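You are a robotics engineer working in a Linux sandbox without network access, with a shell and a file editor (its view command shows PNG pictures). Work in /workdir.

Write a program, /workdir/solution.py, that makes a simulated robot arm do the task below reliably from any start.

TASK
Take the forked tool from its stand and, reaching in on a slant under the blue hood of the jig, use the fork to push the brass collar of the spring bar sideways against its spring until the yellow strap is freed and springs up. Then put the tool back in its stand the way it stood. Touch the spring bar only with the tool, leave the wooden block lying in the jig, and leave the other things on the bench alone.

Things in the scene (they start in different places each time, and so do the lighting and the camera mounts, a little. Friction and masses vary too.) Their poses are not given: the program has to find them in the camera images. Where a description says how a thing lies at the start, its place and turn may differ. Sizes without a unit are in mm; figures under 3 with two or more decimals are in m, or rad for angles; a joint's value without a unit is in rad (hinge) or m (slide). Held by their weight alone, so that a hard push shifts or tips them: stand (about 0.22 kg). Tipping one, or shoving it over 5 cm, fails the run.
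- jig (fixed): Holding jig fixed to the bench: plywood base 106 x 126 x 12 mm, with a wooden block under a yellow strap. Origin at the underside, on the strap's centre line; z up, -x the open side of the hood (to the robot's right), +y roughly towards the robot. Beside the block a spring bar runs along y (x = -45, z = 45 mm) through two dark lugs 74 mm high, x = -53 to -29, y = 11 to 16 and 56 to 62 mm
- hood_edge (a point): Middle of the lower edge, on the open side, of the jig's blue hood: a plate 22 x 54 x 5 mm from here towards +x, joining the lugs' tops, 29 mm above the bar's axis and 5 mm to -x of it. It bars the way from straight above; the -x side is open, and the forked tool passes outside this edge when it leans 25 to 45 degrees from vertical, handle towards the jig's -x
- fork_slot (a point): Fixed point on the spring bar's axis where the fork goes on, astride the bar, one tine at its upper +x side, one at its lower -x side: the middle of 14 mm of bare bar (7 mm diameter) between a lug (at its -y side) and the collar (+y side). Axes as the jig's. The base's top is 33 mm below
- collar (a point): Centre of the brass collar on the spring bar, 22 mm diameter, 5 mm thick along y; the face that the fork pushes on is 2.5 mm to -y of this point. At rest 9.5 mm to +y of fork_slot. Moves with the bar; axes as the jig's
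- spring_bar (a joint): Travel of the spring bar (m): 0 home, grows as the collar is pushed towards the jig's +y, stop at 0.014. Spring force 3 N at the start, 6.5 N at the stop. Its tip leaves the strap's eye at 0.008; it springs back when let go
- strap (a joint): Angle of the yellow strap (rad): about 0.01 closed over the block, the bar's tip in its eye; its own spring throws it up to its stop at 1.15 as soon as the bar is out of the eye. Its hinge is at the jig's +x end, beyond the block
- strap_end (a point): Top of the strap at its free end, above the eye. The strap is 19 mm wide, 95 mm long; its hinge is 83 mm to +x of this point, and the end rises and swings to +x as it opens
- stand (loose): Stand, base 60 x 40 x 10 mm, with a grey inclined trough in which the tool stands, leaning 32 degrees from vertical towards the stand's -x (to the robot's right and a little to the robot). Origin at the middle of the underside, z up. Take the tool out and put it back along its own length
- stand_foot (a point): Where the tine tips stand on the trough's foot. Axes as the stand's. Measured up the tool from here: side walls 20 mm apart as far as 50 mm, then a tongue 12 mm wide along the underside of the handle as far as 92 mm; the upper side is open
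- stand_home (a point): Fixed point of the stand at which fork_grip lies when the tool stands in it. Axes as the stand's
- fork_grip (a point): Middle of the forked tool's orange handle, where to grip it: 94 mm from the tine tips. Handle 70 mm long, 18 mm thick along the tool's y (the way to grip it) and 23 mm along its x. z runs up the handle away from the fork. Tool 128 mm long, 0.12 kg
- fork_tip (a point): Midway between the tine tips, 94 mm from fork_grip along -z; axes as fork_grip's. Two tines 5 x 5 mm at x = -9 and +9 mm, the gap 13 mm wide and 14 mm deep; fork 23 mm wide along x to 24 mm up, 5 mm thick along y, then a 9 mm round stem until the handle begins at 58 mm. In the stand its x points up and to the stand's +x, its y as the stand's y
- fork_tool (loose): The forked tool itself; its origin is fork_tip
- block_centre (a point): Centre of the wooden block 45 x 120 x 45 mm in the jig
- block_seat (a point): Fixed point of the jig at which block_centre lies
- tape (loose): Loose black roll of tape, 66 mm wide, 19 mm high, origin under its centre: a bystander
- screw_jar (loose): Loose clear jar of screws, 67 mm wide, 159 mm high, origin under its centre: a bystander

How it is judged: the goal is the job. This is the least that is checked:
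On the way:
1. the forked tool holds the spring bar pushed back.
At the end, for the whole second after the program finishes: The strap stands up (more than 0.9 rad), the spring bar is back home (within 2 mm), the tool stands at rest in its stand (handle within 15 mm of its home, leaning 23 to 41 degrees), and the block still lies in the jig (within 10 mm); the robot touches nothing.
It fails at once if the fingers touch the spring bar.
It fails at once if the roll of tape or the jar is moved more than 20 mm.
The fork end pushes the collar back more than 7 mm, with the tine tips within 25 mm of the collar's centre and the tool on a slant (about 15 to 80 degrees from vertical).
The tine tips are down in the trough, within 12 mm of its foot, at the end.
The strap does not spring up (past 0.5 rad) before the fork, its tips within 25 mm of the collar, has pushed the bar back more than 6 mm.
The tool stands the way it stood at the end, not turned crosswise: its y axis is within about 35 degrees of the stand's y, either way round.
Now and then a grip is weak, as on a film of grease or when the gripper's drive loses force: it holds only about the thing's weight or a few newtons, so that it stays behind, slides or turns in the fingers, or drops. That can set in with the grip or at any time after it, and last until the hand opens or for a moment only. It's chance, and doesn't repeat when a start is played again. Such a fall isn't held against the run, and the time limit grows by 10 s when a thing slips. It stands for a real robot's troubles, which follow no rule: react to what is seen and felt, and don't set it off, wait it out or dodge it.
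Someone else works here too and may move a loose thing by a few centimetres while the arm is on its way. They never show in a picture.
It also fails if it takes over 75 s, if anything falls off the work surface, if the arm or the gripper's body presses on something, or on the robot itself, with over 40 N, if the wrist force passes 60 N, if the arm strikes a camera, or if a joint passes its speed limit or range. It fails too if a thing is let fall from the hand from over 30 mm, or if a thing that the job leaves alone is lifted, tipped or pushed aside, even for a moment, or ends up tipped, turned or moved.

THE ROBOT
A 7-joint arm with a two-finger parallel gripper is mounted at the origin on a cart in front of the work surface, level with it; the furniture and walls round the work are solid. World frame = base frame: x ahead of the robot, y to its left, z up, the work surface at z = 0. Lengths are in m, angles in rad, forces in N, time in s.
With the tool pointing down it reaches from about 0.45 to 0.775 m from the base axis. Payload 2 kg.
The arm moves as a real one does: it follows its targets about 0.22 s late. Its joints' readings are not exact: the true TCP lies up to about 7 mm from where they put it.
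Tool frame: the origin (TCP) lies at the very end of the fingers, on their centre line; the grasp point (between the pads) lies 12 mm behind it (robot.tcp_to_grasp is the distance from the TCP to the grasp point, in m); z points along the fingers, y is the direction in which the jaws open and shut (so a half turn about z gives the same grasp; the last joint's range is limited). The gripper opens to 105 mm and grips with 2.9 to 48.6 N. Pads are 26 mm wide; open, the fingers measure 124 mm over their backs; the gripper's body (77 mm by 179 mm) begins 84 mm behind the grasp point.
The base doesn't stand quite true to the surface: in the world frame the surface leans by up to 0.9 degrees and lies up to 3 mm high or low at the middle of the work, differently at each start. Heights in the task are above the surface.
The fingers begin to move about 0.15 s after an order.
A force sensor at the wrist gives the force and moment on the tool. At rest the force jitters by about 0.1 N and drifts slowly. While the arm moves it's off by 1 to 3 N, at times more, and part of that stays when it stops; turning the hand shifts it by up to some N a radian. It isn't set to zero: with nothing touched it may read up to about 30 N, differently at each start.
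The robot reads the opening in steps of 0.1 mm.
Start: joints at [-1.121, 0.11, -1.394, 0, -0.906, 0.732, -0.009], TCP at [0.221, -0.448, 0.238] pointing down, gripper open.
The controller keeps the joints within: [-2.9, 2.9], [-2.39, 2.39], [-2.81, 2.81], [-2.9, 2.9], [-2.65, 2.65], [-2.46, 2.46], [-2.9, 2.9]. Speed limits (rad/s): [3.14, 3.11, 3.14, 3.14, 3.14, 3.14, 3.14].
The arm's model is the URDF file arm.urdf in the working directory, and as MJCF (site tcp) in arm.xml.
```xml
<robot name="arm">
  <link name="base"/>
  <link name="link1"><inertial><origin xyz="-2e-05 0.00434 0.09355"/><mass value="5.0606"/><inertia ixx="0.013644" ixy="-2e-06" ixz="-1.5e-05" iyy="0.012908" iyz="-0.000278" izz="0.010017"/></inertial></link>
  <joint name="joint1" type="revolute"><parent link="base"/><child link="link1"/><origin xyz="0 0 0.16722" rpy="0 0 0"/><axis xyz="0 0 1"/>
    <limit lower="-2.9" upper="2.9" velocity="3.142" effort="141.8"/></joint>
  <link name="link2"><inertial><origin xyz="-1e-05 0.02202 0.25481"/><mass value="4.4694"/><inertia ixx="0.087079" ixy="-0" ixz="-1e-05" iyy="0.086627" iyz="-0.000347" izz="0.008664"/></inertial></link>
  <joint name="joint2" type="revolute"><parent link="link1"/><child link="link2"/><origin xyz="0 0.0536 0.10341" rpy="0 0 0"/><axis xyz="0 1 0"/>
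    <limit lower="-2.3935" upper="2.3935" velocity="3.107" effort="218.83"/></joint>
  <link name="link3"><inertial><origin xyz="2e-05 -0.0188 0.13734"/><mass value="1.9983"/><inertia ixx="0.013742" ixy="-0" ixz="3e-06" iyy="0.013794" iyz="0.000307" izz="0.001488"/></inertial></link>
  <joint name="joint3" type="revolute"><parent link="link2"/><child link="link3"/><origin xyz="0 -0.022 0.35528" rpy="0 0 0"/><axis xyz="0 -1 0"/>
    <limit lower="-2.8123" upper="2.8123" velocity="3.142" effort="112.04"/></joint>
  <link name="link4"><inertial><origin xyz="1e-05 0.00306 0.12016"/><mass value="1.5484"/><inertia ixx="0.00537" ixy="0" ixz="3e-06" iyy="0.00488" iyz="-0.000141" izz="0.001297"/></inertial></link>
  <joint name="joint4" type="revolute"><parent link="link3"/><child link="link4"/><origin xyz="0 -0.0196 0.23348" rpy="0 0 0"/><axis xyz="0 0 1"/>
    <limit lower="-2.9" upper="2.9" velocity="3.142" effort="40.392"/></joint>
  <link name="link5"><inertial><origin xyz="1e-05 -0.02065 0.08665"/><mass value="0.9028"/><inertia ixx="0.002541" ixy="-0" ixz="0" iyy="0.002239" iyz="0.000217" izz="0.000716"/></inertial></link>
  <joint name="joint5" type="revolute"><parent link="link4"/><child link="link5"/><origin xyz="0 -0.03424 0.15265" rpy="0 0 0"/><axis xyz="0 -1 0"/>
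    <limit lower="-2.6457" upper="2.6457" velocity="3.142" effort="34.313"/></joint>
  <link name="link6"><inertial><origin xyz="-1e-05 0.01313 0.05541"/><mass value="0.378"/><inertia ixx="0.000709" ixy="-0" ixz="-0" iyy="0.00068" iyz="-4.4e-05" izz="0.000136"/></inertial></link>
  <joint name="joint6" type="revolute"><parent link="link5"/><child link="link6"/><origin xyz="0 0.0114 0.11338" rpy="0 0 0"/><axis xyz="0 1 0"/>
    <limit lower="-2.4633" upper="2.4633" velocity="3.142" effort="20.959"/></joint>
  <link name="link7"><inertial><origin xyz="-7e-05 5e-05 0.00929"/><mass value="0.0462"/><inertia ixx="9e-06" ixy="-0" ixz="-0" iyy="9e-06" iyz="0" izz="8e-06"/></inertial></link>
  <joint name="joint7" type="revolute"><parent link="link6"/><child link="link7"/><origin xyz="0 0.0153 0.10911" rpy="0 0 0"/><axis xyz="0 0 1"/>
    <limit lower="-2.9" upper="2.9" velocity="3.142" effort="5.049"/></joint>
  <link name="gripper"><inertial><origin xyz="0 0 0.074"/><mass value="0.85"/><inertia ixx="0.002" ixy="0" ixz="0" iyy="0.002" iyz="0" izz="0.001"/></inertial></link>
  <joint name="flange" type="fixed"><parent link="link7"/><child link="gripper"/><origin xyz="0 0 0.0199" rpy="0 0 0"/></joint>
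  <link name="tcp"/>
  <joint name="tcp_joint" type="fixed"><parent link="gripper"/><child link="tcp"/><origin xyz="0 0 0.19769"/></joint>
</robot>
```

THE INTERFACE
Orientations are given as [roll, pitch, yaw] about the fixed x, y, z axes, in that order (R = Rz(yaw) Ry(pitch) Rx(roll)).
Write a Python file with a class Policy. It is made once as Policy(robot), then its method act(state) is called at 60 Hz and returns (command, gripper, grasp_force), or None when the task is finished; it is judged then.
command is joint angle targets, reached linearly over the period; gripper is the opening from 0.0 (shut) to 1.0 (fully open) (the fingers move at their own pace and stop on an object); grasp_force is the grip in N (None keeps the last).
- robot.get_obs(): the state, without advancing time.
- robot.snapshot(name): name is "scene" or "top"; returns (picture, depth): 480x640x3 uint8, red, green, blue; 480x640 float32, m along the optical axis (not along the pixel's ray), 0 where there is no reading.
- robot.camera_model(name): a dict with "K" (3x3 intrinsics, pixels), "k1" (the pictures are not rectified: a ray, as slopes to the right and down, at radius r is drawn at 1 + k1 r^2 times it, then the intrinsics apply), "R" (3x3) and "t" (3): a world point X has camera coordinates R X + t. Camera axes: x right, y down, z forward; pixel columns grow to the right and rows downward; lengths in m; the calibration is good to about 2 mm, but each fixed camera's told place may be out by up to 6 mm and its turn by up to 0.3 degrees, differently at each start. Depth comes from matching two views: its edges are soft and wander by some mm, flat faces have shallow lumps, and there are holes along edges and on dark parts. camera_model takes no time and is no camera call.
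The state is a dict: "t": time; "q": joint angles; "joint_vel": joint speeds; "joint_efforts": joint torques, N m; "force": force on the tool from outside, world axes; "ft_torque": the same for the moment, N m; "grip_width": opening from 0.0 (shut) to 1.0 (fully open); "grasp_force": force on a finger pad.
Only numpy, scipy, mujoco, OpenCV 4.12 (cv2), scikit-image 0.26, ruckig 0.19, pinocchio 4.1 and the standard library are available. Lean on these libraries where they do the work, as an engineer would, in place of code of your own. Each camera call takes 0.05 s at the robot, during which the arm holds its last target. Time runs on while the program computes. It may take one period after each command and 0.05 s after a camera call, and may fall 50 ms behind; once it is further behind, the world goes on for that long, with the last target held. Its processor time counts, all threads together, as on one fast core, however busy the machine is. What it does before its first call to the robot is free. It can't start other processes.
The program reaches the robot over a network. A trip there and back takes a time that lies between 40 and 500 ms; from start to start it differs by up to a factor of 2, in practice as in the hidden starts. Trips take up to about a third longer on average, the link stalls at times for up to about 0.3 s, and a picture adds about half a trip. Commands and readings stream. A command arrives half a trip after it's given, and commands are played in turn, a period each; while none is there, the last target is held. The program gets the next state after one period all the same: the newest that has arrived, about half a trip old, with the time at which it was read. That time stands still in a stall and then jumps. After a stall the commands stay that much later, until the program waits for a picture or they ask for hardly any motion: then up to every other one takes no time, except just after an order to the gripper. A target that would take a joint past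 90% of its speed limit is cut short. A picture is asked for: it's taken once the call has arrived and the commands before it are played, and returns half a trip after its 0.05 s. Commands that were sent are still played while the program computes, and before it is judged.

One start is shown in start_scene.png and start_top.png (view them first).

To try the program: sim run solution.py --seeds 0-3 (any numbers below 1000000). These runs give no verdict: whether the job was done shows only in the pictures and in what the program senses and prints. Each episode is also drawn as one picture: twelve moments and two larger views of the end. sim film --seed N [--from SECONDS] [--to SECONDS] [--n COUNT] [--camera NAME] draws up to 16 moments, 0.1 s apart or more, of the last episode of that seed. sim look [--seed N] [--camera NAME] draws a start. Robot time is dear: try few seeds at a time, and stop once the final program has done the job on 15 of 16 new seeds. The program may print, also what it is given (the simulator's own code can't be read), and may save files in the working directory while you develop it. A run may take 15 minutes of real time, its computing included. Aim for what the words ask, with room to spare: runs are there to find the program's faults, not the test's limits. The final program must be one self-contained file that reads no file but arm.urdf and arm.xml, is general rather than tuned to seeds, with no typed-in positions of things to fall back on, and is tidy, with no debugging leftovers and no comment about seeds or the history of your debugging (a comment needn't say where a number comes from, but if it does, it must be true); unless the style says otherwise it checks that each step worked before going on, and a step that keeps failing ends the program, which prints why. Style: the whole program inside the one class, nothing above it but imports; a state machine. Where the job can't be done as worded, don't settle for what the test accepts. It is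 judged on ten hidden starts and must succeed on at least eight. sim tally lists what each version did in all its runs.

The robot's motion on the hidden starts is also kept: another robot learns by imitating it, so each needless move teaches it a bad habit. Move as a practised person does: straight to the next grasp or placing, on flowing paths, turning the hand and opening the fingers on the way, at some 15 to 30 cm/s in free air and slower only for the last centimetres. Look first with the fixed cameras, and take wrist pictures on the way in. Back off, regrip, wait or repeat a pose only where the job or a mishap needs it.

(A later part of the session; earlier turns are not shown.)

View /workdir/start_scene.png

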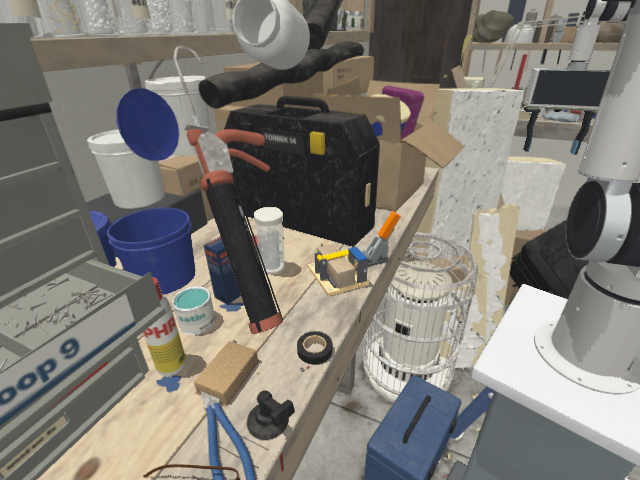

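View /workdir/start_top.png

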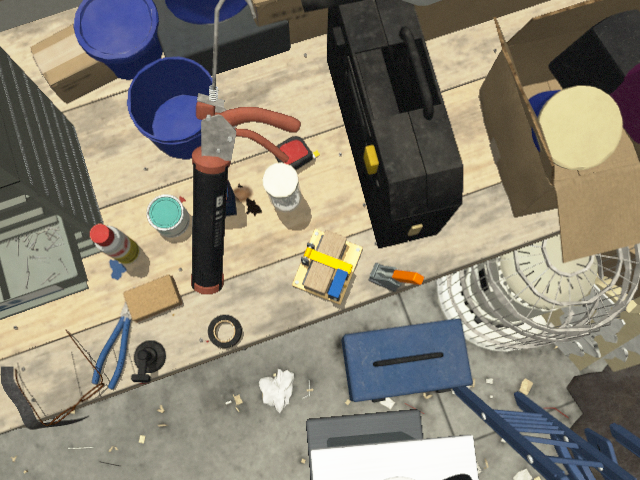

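```bash
cd /workdir; cat > dev/rep.py <<'E'
from offline import *
from types import SimpleNamespace
def looks(i):
    shots,log,sc=pickle.load(open(f'/workdir/data/r{i}.pkl','rb'));o=[]
    for a,b in zip(shots,shots[1:]):
        if a[0]=='top' and b[0]=='scene':
            d={'top':[a[1]],'scene':[b[1]],'top_m':a[2],'scene_m':b[2],'obs':b[3]};o.append((d,b[4]))
    return o,log,sc
def restore(d,keep,sc=None):
    P=Policy(R(d));run(P._look());P.scenery=sc
    for k,v in keep.items(): setattr(P,k,v)
    if keep['grip'] is not None: P.grip=SimpleNamespace(hand=keep['grip'][0],width=keep['grip'][1])
    return P
def overlay(P,groups,centre,hw=55,sc=8):
    out=[]
    for V,sp in zip(P.views,P._splits(centre)*P.camera_gap):
        o=P._project(V,centre).astype(int)-hw;im=cv2.resize(cv2.getRectSubPix(V.rgb,(2*hw,2*hw),tuple(o+hw-.5))[...,::-1],None,fx=sc,fy=sc,interpolation=0)
        for boxes,screens in groups:
            for col,(X,u,n) in P._outline(V,P._placed(P._pose(sp),boxes),screens).items():
                ok=np.zeros(len(u),bool)
                if col: e,f=P._edges(V,col,u,n,2);ok=f&(np.linalg.norm(e-u,axis=1)<.6)
                for p,k in zip(u,ok): cv2.circle(im,tuple(((p-o+.5)*sc).astype(int).tolist()),1,(0,255,0) if k else (255,0,255),-1)
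        out.append(im)
    return np.vstack(out)
def show(i,k,hw=55,sc=7):
    L,log,scn=looks(i);d,keep=L[k];P=restore(d,keep,scn);spy(P);print(i,k,P.state);G=[]
    if P.state=='survey':
        P._find_jig();P._find_standing_tool();P._find_stand(P.tool);return overlay(P,[(P._placed(P.jig,P.jig_marks),[]),(P._placed(P.tool,P.handle),[]),(P._placed(P.stand,P.stand_body),[])],(P.tool[:3,3]+P.jig[:3,3])/2,hw,sc)
    if P.state in('aim','check'):
        if P.state=='aim':P._find_hand(.018)
        P._find_loose_tool() if P.disturbed else P._find_standing_tool();T=P.tool
    else:
        P._find_held_tool();T=P._hand()@np.linalg.inv(P.grip.hand)
        if P.state=='stow':P._find_stand()
    h=P._hand();w=P._width()
    G=[(P._placed(h,P.panels+(P._pads(w) if w>.04 else [])),P._placed(h,P.housing)),(P._placed(T,P.handle+P.fork),P._hand_screens()),(P._placed(P.stand,P.stand_body),P._hand_screens()+P._placed(T,P.handle))]
    return overlay(P,G,P._apply(h,np.array([0,0,-.03 if P.state=='aim' else .02])),hw,sc)
if __name__=='__main__':
    cv2.imwrite('/workdir/pics/a.png',np.hstack([show(*map(int,a.split(':'))) for a in sys.argv[1:]]))
E
python3 dev/rep.py 0:1 1:1 ; cp pics/a.png pics/b.png; python3 dev/rep.py 1:2 1:3 1:4
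```

View /workdir/pics/b.png

View /workdir/pics/a.png

View /workdir/pics/film_8_0.png

```text
0 1 aim
     fit pad [ 423.31 -105.34  157.96] [146.83  11.71 139.97] gap 2.3 n 306 share 0.32  53ms
     fit orange [486.53 -57.51  18.31] [ -0.93 -31.8   58.91] gap 3.0 n 199 share 0.98  17ms
1 1 aim
     fit pad [469.99  23.91 158.16] [146.94  13.74 141.66] gap -8.4 n 543 share 0.65  51ms
     fit orange [531.15  92.21  18.18] [ -1.08 -32.11  60.8 ] gap -8.3 n 209 share 0.98  18ms
1 2 carry
     fit dark [514.8   68.2  149.29] [136.39  11.3  152.1 ] gap -8.3 n 354 share 0.45  27ms
     fit orange [528.04 133.31  73.08] [ -0.18 -42.48  72.66] gap -7.8 n 131 share 0.90  10ms
1 3 stow
     fit dark [483.79   5.64 189.15] [147.38  13.47 142.51] gap -8.4 n 350 share 0.43  24ms
     fit orange [506.48  51.84 101.88] [ -0.95 -31.55  60.99] gap -8.2 n 86 share 0.87  10ms
     fit grey [528.03  88.94  18.18] [-0.91 -0.11 61.58] gap -9.3 n 225 share 0.67  45ms
 13.8 s stow: the stand has been moved by 5 mm
1 4 check
     fit orange [526.97  90.79  17.94] [ -1.45 -31.72  62.45] gap -8.4 n 189 share 0.95  13ms
     fit grey [528.12  88.71  18.25] [-0.89 -0.22 58.84] gap -9.2 n 187 share 0.73  66ms
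```

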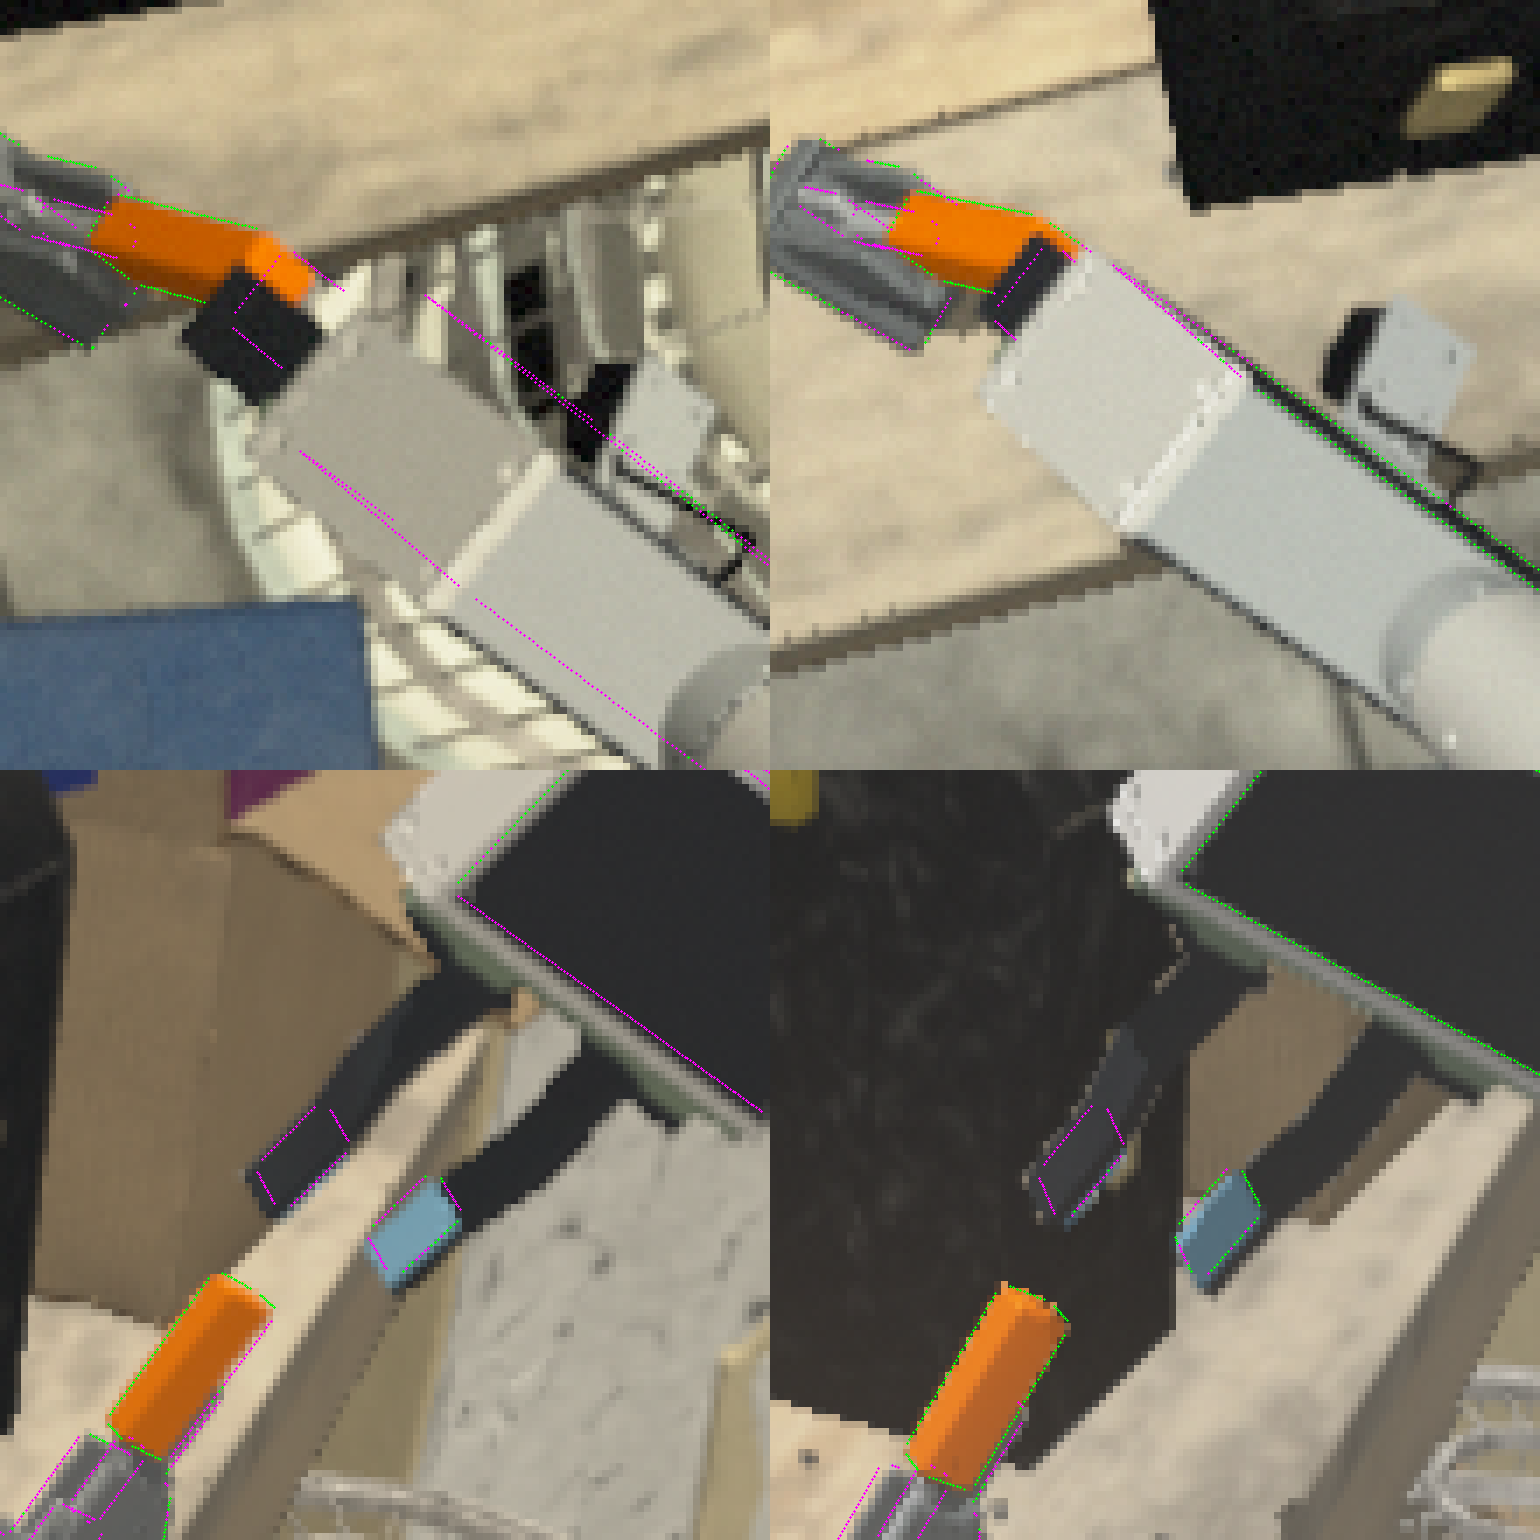

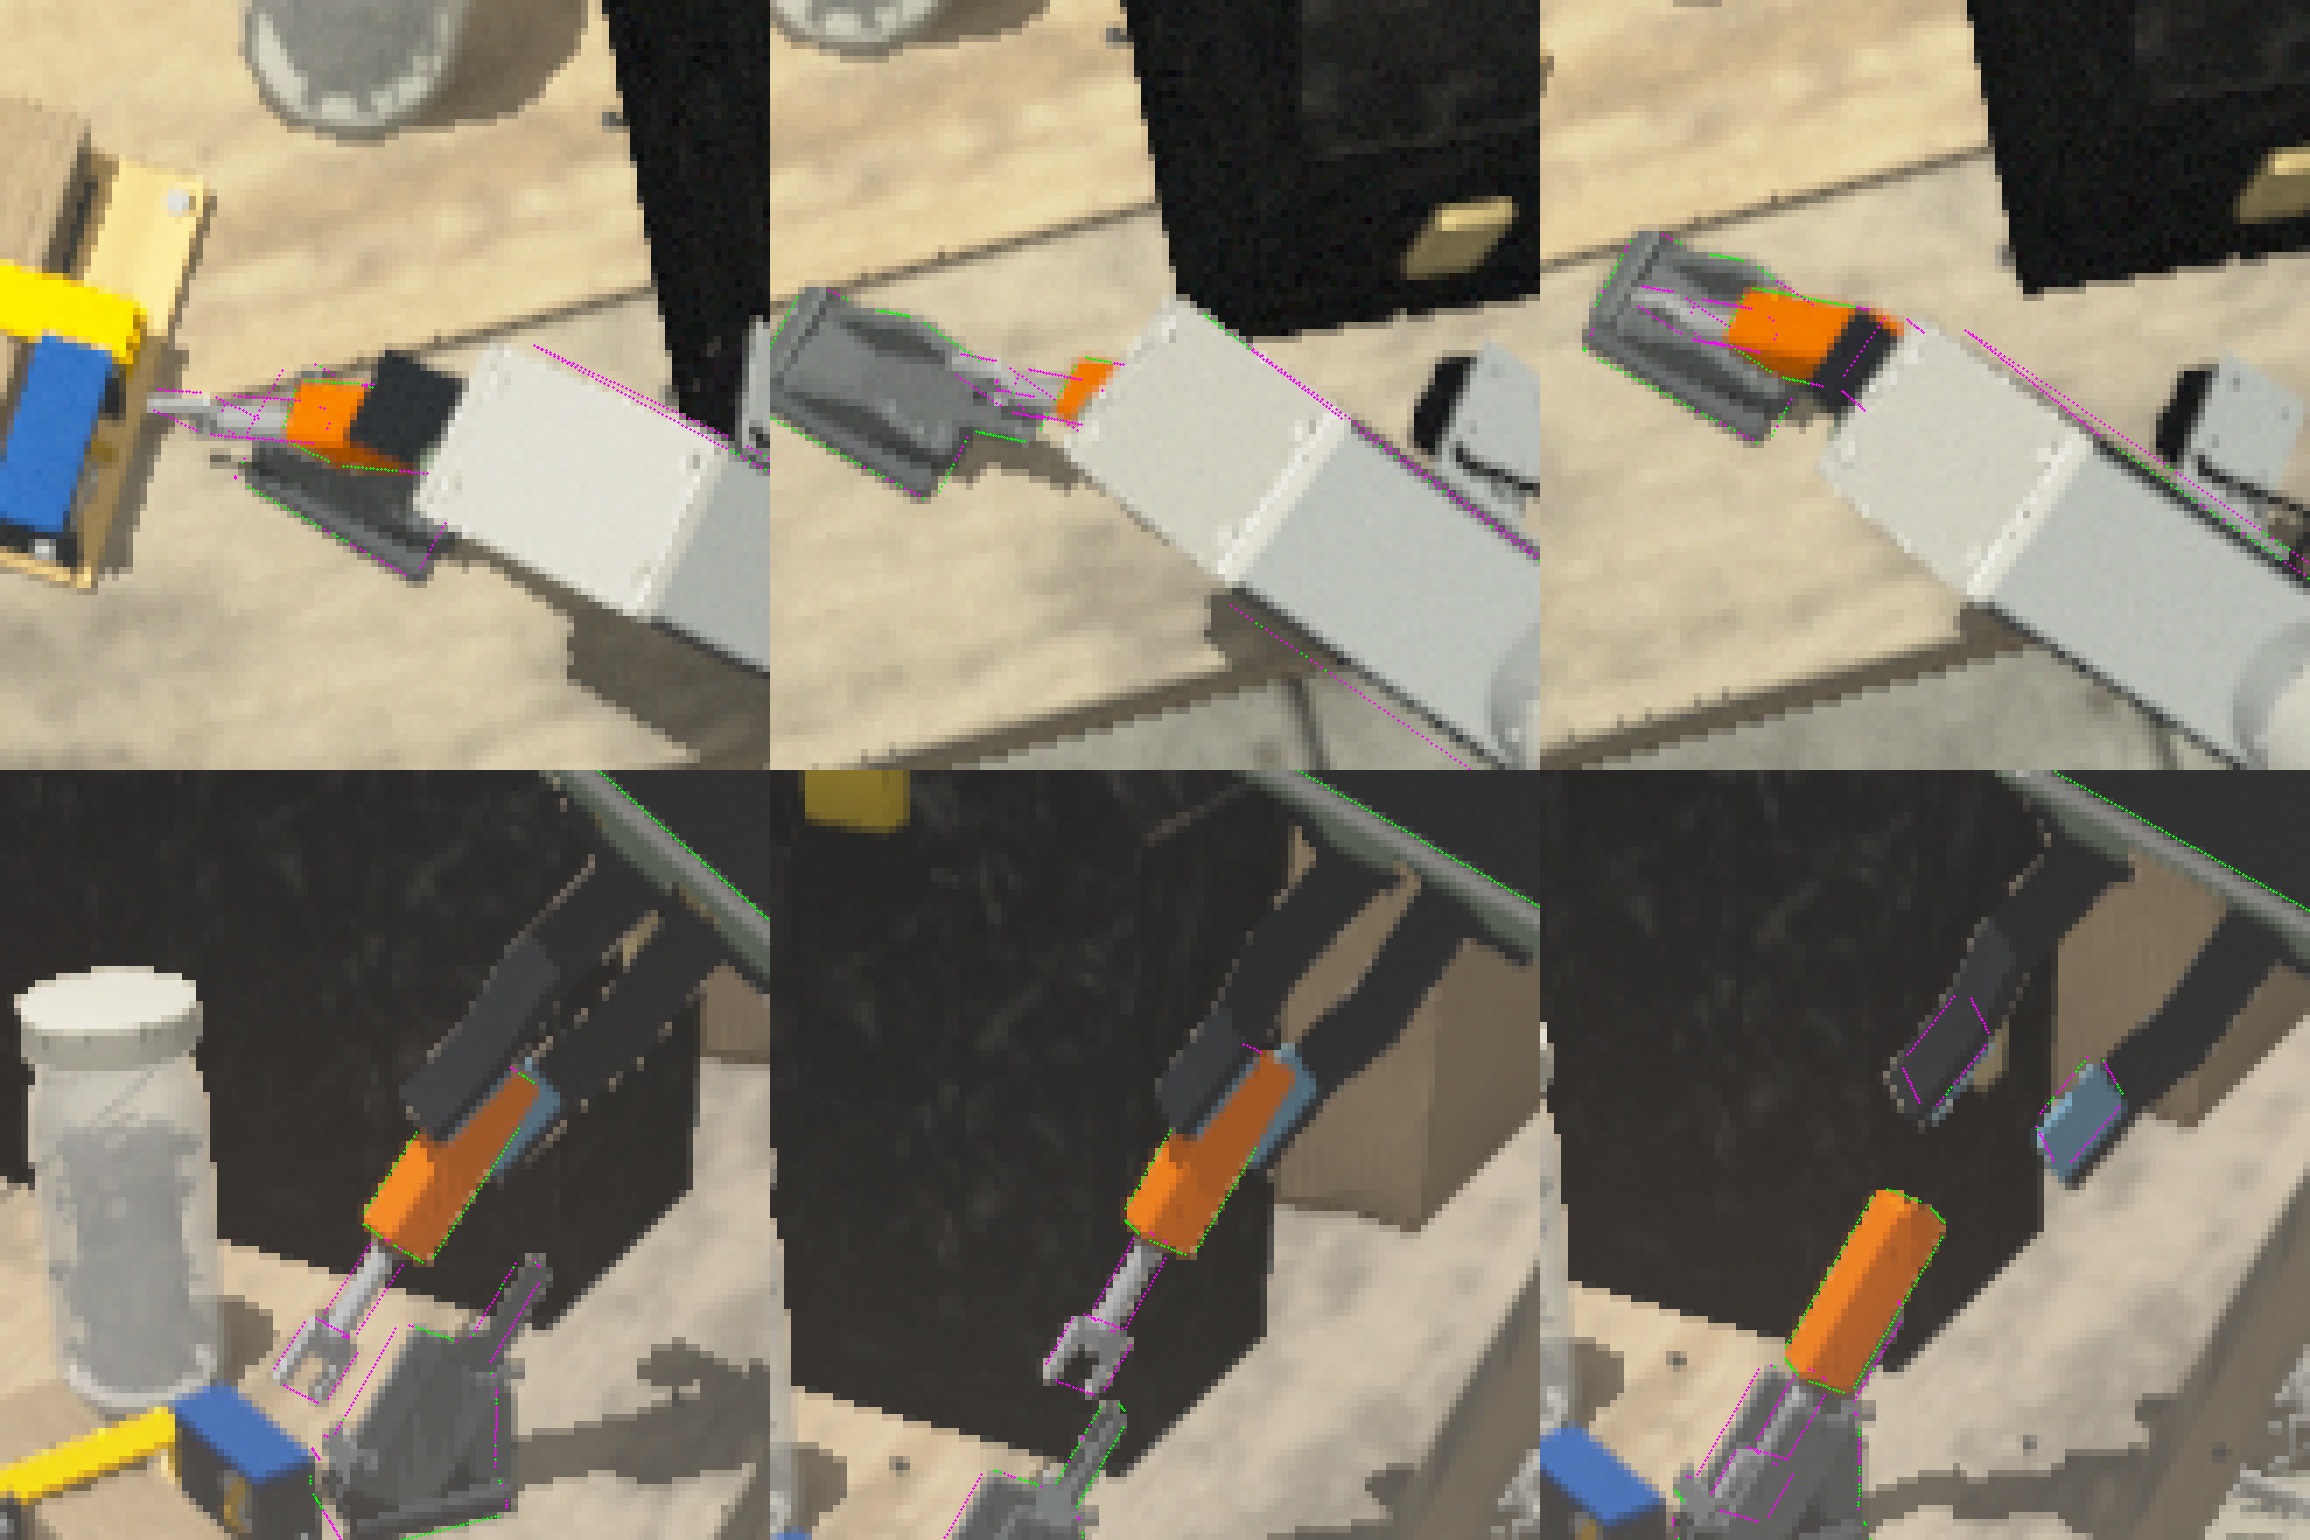

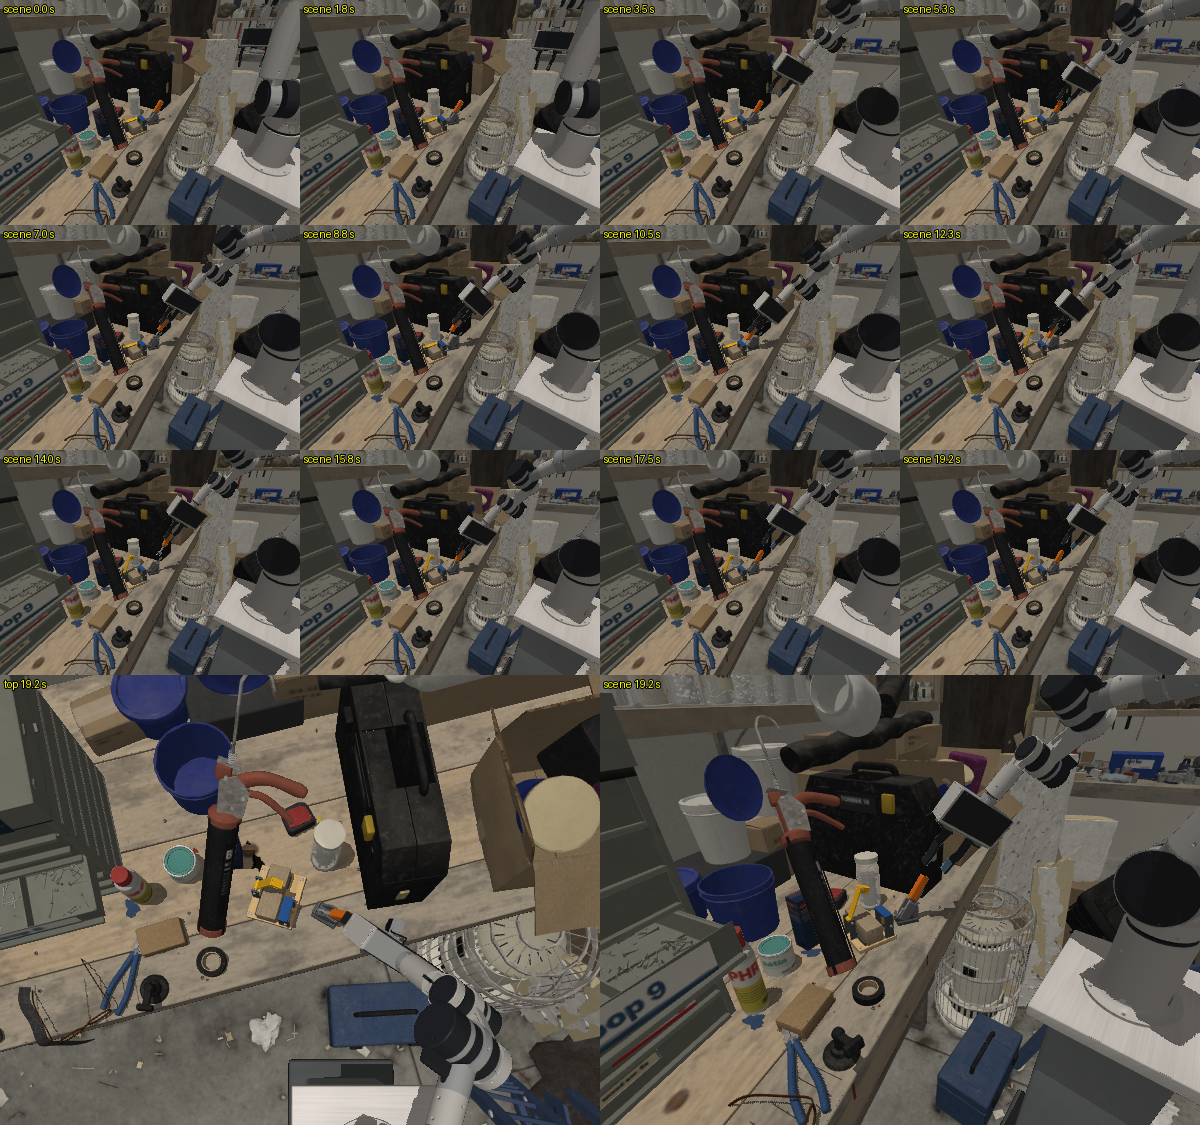

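```bash
cd /workdir; python3 - <<'E'
s=open('solution.py').read()
def rep(a,b,n=1):
    global s
    assert s.count(a)>=1,a
    s=s.replace(a,b)
def between(a,b,new):
    global s
    i=s.index(a);j=s.index(b,i);s=s[:i]+new+s[j:]
between("    def _box(self","    def _fill",'''    def _box(self, low, high, colour=None, lean=0.0, front=None):
        """A box; one with a `front` direction shows its colour only to a camera on that side."""
        low, high = np.array(low) / 1e3, np.array(high) / 1e3
        frame = self._pose(turn=(0, -lean, 0)) @ self._pose((low + high) / 2)
        return SimpleNamespace(frame=frame, half=np.abs(high - low) / 2, colour=colour, front=front)

    @staticmethod
    def _placed(pose, boxes):
        return [SimpleNamespace(**{**vars(box), "frame": pose @ box.frame}) for box in boxes]

''')
between("        self.panels = ","        self.jig_points =",'''        self.hand_marks = [box((22.6, -83.7, -196), (22.6, 83.7, -119.4), "dark", front=(1, 0, 0)),
                           box((-20.5, -83.7, -196), (20.5, 83.7, -196), "light", front=(0, 0, -1))]
        self.housing = [box((-20, -89.5, -194), (20, 89.5, -113)), box((-14, -65, -113), (14, 65, -96)),
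                        box((-24, -24, -330), (24, 24, -198))]
        self.housing += [box((-19, side * 83, -197), (19, side * 89.5, -190)) for side in (1, -1)]
        self.bulk = [box((-24, -89.5, -198), (24, 89.5, -96)), box((-56, -30, -198), (0, 30, -110)),
                     box((-45, -45, -380), (45, 45, -198))]
''')
rep('''(12.2, side * (half + 3.4), 0), "pad") for side in (1, -1)]''','''(12.2, side * (half + 3.4), 0), "pad", front=(0, -side, 0))
                for side in (1, -1)]''')
rep('''            rows = []
''','''            if box.front is not None and eye @ box.front < 0.15 * np.linalg.norm(eye):
                continue
            rows = []
''')
rep('''box.half + (0.001 if box.colour != "finger" else -0.001)''','box.half + 0.001')
between("        marks = self._pads(width) + self.panels","        pose, _ = self._search(marks",'''        marks, solid = self.hand_marks, self.housing
        if width > 0.04:
            marks = self._pads(width) + marks
''')
rep("its dark side panels","its housing")
rep('''        view.masks["grey"] =''','''        seams = cv2.morphologyEx(hsv[..., 2], cv2.MORPH_BLACKHAT, np.ones((5, 5), np.uint8))
        view.masks["light"] = np.float32((hsv[..., 2] > 100) & (seams < 30))
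        view.masks["grey"] =''')
rep('''            shades = shades - shades[:, -1:]
            share = (shades * shades[:, :1]).sum(2) / ((shades[:, :1] ** 2).sum(2) + 1e-6)
''','''            if colour == "light":      # bordered by a thin dark seam
                shades = np.minimum.accumulate(shades, 1)
            shades = shades - shades[:, -1:]
            share = (shades * shades[:, :1]).sum(2) / ((shades[:, :1] ** 2).sum(2) + 1e-6)
''')
between("        start = previous = self._hand()","        for _ in range(int(1.5",'''        times, knots = [0.0], [self.q]
        previous = self._hand()
        unshift, untwist = np.linalg.inv(self.hand_shift), self.hand_twist.T
        for pose, speed in waypoints:
            distance, angle = self._apart(previous, pose)
            count = 1 + int(max(distance / 0.02, angle / 0.1))
            for share in np.arange(1, count + 1) / count:
                goal = unshift @ self._between(previous, pose, share) @ untwist
                q = self._ik(goal, self._ik(goal, knots[-1], rounds=1, ease=4 * distance / count), rounds=2)
                times.append(times[-1] + max(distance / count / speed, angle / count / self.TURN_RATE,
                                             np.abs(q - knots[-1]).max() / self.JOINT_RATE, 1e-3))
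                knots.append(q)
            previous = pose
        window = np.hanning(int(smooth * self.RATE) + 2)[1:-1]
        ticks = np.arange(2 - len(window), times[-1] * self.RATE + len(window)) / self.RATE
        for self.q in np.stack([np.convolve(np.interp(ticks, times, column), window / window.sum(), "valid")
                                for column in np.transpose(knots)], 1):
            yield
            if watch and watch():
                return watch()
''')
rep("def _ik(self, goal, q, rounds=2, ease=0.1):","def _ik(self, goal, q, rounds, ease=0.0):")
rep("self._ik(hand, q, rounds=25)","self._ik(hand, self._ik(hand, q, rounds=12, ease=0.1), rounds=3)")
rep("    TURN_RATE = 1.1                  # rad/s","    TURN_RATE, JOINT_RATE = 1.1, 1.2         # rad/s")
# flexible entry
rep("    DRAW, STAND_ENTRY = 0.065, 0.098         # tips up the trough: past its walls, past its tongue\n",
"    # Ways out of the trough, as the tips' places from home: drawn along it, then clear of the stand.\n    STAND_EXITS = (((0.002, 0, 0.065), (0.008, 0, 0.098)), ((0.002, 0, 0.045), (0.036, 0, 0.062)),\n                   ((0.002, 0, 0.02), (0.04, 0, 0.038)))\n")
rep("(self._holding(self.tool, (0.002, 0, self.DRAW)), self.NEAR)]","(self._holding(self.tool, self.grip.drawn), self.NEAR), (self._above_stand(), self.FAST)]")
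rep("(0.008, 0, self.STAND_ENTRY))","self.grip.clear)")
rep('''(self._holding(home, (0.005, 0, self.STAND_ENTRY - 0.012)), self.NEAR),
                (self._holding(home, (0.003, 0, 0.018)), self.NEAR),''','''(self._holding(home, np.add(self.grip.drawn, (0.003, 0, 0))), self.NEAR),
                (self._holding(home, (0.003, 0, 0.016)), self.NEAR),''')
between("        later = [self._home()","        if best is None or best[0] < self.LEAST",'''        at_jig = [self._at_slot() @ self._pose((0, 0, up)) for up in (-self.FORK_DEPTH, 0.02, 0.054) if self.in_stand]
        tools = [self.tool] if self.in_stand else [self.tool, self.tool @ half_turn]
        best = None
        for (hand, width), tool, flip in itertools.product(self._grips(), tools, (np.eye(4), half_turn)):
            hand = hand @ flip if self.in_stand else self._fit_to_bench(hand @ flip, tool)
            if hand is None:
                continue
            taking = tool @ hand
            hands = [taking @ self._pose((0, 0, -self.STAND_OFF)), taking] + [t @ hand for t in [self._home()] + at_jig]
            room = 0.002 + 2 * self._room(taking, self._fingers(self.OPENING), others if self.in_stand else obstacles)
            for pose in hands:
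                if best is None or room > best[0]:
                    room = min(room, self._room(pose, self.bulk, obstacles))
            for drawn, clear in self.STAND_EXITS:
                if best is not None and (room < best[0] + 0.002 or best[0] >= self.WANTED_ROOM):
                    break
                out = [self._home() @ self._pose(place) @ hand for place in (drawn, clear)]
                least = min([room] + [self._room(pose, self.bulk + self._fingers(width), others) for pose in out])
                if (best is None or least > best[0] + 0.002) and self._can_reach(hands + out):
                    best = least, SimpleNamespace(hand=hand, width=width, drawn=drawn, clear=clear), tool
            if best is not None and best[0] >= self.WANTED_ROOM:
                break
''')
rep("yield SimpleNamespace(hand=hand, width=0.018)","yield hand, 0.018");rep("yield SimpleNamespace(hand=hand, width=0.023)","yield hand, 0.023")
between("    def _fit_to_bench","    def _obstacles",'''    def _fit_to_bench(self, grip, tool):
        """A grip on a fallen tool, raised until the finger tips clear the bench; None if it won't do."""
        hand = tool @ grip
        if abs(hand[2, 1]) > 0.5 or hand[2, 2] > -0.45:
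            return None
        bench = max(self.jig[2, 3], self.stand[2, 3] - 0.019)
        lowest = hand[2, 3] - 0.0125 * abs(hand[2, 0]) - (self.OPENING / 2 + 0.01) * abs(hand[2, 1])
        up = np.array([hand[2, 0], 0, hand[2, 2]])
        rise = max(0.0, bench + 0.003 - lowest) / (up @ up)
        return grip @ self._pose(rise * up) if rise < 0.016 else None

    def _can_reach(self, hands):
        """Whether the arm can take the hand poses in turn, well within its joints' ranges."""
        q = self.q
        for hand in hands:
            q = self._ik(hand, self._ik(hand, q, rounds=10, ease=0.1), rounds=3)
            if self._apart(self._fk(q), hand)[0] > 0.001 or np.any(np.abs(q) > self.model.jnt_range[:, 1] - 0.2):
                return False
        return True

''')
open('solution.py','w').write(s)
s=open('dev/rep.py').read().replace("P.panels","P.hand_marks").replace("width=keep['grip'][1])","width=keep['grip'][1],drawn=(0,0,.065),clear=(.008,0,.098))").replace("P._hand_screens()+P._placed(T,P.handle))]","P._hand_screens()+P._placed(T,P.handle)),(P._placed(h,P.bulk[1:2]),[])]").replace("-.03 if P.state=='aim' else .02","-.07 if P.state=='aim' else .02")
open('dev/rep.py','w').write(s)
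s=open('dev/plan.py').read().replace("e=P._holding(P.tool,(0.002,0,P.DRAW))","e0=P._holding(P.tool,P.grip.drawn);e=P._above_stand()").replace("[(e,.13)]","[(e0,.13),(e,.27)]").replace("P.grip.hand[:3,2],","P.grip.hand[:3,2],P.grip.clear[2],").replace("Q.append(P.q)","Q.append(P.q);SC.append(selfd(P))").replace("o=[];Q=[]","o=[];Q=[];SC=[]").replace("abs(Q).max(0)[2:]","abs(Q).max(0)[2:],'self %.0f'%(1e3*min(SC))")
s=s.replace("for s,(J","""def selfd(P):
    X=P.data.xpos;pts=np.array([X[5],X[6],X[7]]+[P._apply(P._fk(P.q),np.array([0,y,-.19])) for y in(-.05,.05)]);m=9
    for a,b in((np.zeros(3),np.array([0,0,.27])),(X[2],X[3])):
        t=np.clip((pts-a)@(b-a)/((b-a)@(b-a)),0,1);m=min(m,np.linalg.norm(pts-a-t[:,None]*(b-a),axis=1).min())
    return m
for s,(J""")
open('dev/plan.py','w').write(s)
E
OMP_NUM_THREADS=1 python3 dev/plan.py; python3 dev/rep.py 1:2 1:3; sed -i 's/def show(i,k,hw=55,sc=7)/def show(i,k,hw=int(__import__("os").environ.get("HW",55)),sc=int(__import__("os").environ.get("SC",7)))/' dev/rep.py;  HW=85 SC=5 python3 dev/rep.py 0:1 1:1
```

View /workdir/pics/a.png

```text
4 0.023 [ 0.   -0.26 -0.97] 0.098 518mm 2.2s room  29 |  65mm 1.0s room  43 | 171mm 1.3s room  43 |  61mm 0.9s room  83 | 152mm 1.3s room  70 t 0.13 0.03 vmax 0.82 [2.3  0.88 0.93 0.73 0.53] self 275
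5 0.023 [ 0.   -0.5  -0.87] 0.098 548mm 2.4s room  11 |  65mm 1.0s room 100 | 198mm 1.8s room  31 |  61mm 0.9s room  30 | 172mm 1.8s room  30 t 0.15 0.04 vmax 1.20 [2.56 1.16 0.96 0.73 0.7 ] self 213
6 0.018 [ 0. -0. -1.] 0.098 405mm 1.8s room  63 |  65mm 1.0s room  41 | 220mm 1.5s room  41 |  61mm 0.9s room  17 | 199mm 1.4s room  17 t 0.03 0.02 vmax 0.96 [2.04 0.75 0.94 0.75 1.27] self 329
7 0.023 [ 0.   -0.26 -0.97] 0.098 494mm 2.1s room  21 |  65mm 1.0s room  62 | 193mm 1.4s room  20 |  61mm 0.9s room  19 | 175mm 1.4s room  19 t 0.10 0.03 vmax 0.63 [2.27 0.94 0.93 0.73 0.34] self 289
8 0.018 [ 0. -0. -1.] 0.098 426mm 1.9s room  56 |  65mm 1.0s room  56 | 253mm 1.6s room  19 |  61mm 0.9s room  18 | 233mm 1.6s room  18 t 0.03 0.05 vmax 1.01 [2.07 0.74 0.95 0.74 1.47] self 328
9 0.023 [ 0.   -0.26 -0.97] 0.098 426mm 1.9s room  19 |  65mm 1.0s room  68 | 174mm 1.4s room  56 |  61mm 0.9s room  33 | 155mm 1.4s room  33 t 0.15 0.03 vmax 1.20 [2.35 0.9  0.94 0.73 0.52] self 270
10 0.023 [ 0.   -0.26 -0.97] 0.098 551mm 2.4s room  33 |  65mm 1.0s room  25 | 147mm 1.5s room  20 |  61mm 0.9s room  17 | 122mm 1.5s room  17 t 0.09 0.02 vmax 1.20 [2.22 0.89 0.93 0.73 0.54] self 303
11 0.023 [ 0.   -0.26 -0.97] 0.098 476mm 2.1s room  29 |  65mm 1.0s room  32 | 169mm 1.3s room  32 |  61mm 0.9s room  64 | 151mm 1.3s room  64 t 0.10 0.02 vmax 1.16 [2.28 0.89 0.92 0.73 0.51] self 282
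12 no grip on the tool keeps the hand clear of the things around
13 0.023 [ 0.   -0.26 -0.97] 0.098 514mm 2.2s room  27 |  65mm 1.0s room  50 | 160mm 1.2s room  50 |  61mm 0.9s room  90 | 142mm 1.2s room  76 t 0.12 0.03 vmax 0.79 [2.36 0.88 0.93 0.73 0.47] self 261
14 0.023 [ 0.   -0.5  -0.87] 0.098 557mm 2.4s room  19 |  65mm 1.0s room  41 | 159mm 1.8s room  40 |  61mm 0.9s room  60 | 133mm 1.7s room  60 t 0.16 0.02 vmax 1.20 [2.42 1.11 0.92 0.73 0.71] self 238
15 0.023 [ 0.   -0.26 -0.97] 0.098 522mm 2.2s room  25 |  65mm 1.0s room  64 | 160mm 1.3s room  53 |  61mm 0.9s room  52 | 144mm 1.2s room  52 t 0.10 0.03 vmax 0.77 [2.29 0.93 0.94 0.73 0.41] self 278
16 0.023 [ 0.   -0.26 -0.97] 0.098 517mm 2.2s room  24 |  65mm 1.0s room  56 | 171mm 1.3s room  56 |  61mm 0.9s room  74 | 154mm 1.3s room  74 t 0.13 0.02 vmax 1.13 [2.3  0.88 0.93 0.73 0.52] self 276
17 0.023 [ 0.   -0.26 -0.97] 0.098 387mm 1.8s room  22 |  65mm 1.0s room  57 | 275mm 1.7s room  57 |  61mm 0.9s room  74 | 255mm 1.6s room  62 t 0.09 0.04 vmax 0.55 [2.24 0.86 0.91 0.73 0.6 ] self 293
18 0.018 [ 0. -0. -1.] 0.098 402mm 1.8s room  66 |  65mm 1.0s room  48 | 312mm 1.8s room  40 |  61mm 0.9s room  48 | 290mm 1.8s room  40 t 0.02 0.03 vmax 0.97 [2.2  0.84 0.94 0.75 1.31] self 300
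19 0.018 [ 0. -0. -1.] 0.098 477mm 2.1s room  48 |  65mm 1.0s room  40 | 208mm 1.4s room  40 |  61mm 0.9s room  56 | 187mm 1.4s room  55 t 0.02 0.03 vmax 0.96 [2.19 0.8  0.95 0.73 1.63] self 292
20 0.023 [ 0.   -0.26 -0.97] 0.098 488mm 2.1s room  28 |  65mm 1.0s room  47 | 161mm 1.3s room  47 |  61mm 0.9s room  88 | 141mm 1.3s room  76 t 0.10 0.02 vmax 1.20 [2.29 0.85 0.93 0.73 0.6 ] self 280
21 0.023 [ 0.   -0.26 -0.97] 0.098 477mm 2.1s room  21 |  65mm 1.0s room  56 | 157mm 1.2s room  38 |  61mm 0.9s room  17 | 142mm 1.2s room  17 t 0.13 0.02 vmax 0.86 [2.28 0.93 0.93 0.73 0.27] self 284
22 0.018 [ 0.26 -0.   -0.97] 0.098 449mm 2.0s room  17 |  65mm 1.0s room  19 | 178mm 1.4s room  34 |  61mm 0.9s room  22 | 157mm 1.4s room  22 t 0.05 0.02 vmax 0.94 [2.23 0.92 1.01 0.84 1.21] self 287
23 0.018 [ 0. -0. -1.] 0.098 470mm 2.1s room  48 |  65mm 1.0s room  22 | 213mm 1.4s room  22 |  61mm 0.9s room  38 | 192mm 1.4s room  37 t 0.03 0.04 vmax 0.93 [2.13 0.8  0.95 0.74 1.5 ] self 311
24 0.023 [ 0.   -0.26 -0.97] 0.098 532mm 2.3s room  18 |  65mm 1.0s room  81 | 153mm 1.3s room  58 |  61mm 0.9s room  57 | 136mm 1.3s room  57 t 0.09 0.02 vmax 1.20 [2.35 0.92 0.95 0.73 0.41] self 270
25 0.018 [ 0. -0. -1.] 0.098 408mm 1.8s room  71 |  65mm 1.0s room  41 | 222mm 1.5s room  41 |  61mm 0.9s room  25 | 202mm 1.5s room  25 t 0.03 0.04 vmax 0.93 [2.02 0.72 0.95 0.75 1.24] self 328
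26 there is no clear way for the hand
27 0.023 [ 0.   -0.5  -0.87] 0.062 602mm 2.6s room  21 |  65mm 1.0s room   7 | 204mm 2.0s room   5 |  61mm 0.9s room 105 | 189mm 2.2s room   9 t 0.27 0.04 vmax 1.20 [2.55 1.05 0.96 0.73 0.9 ] self 192
1 2 carry
     fit dark [511.29  71.63 149.08] [136.52  10.86 153.38] gap -8.0 n 348 share 0.98  42ms
     fit orange [529.01 133.07  73.22] [ -1.61 -42.45  73.46] gap -7.9 n 118 share 0.97  39ms
1 3 stow
     fit dark [482.7    6.61 188.4 ] [147.46  12.89 143.11] gap -8.5 n 319 share 0.98  16ms
     fit orange [506.69  51.74 101.88] [ -1.25 -31.56  61.21] gap -8.2 n 82 share 0.86  16ms
     fit grey [528.03  88.94  18.18] [-0.91 -0.11 61.58] gap -9.3 n 225 share 0.67  69ms
 13.8 s stow: the stand has been moved by 5 mm
0 1 aim
     fit pad [ 426.08 -115.01  156.6 ] [147.06  13.92 139.85] gap 1.6 n 185 share 0.81  27ms
     fit orange [486.81 -57.63  18.33] [ -0.96 -31.68  58.37] gap 2.9 n 206 share 0.98  16ms
1 1 aim
     fit pad [468.92  24.92 157.15] [146.87  12.79 141.9 ] gap -8.5 n 379 share 0.96  18ms
     fit orange [531.15  92.21  18.18] [ -1.08 -32.11  60.8 ] gap -8.3 n 209 share 0.98  21ms
```

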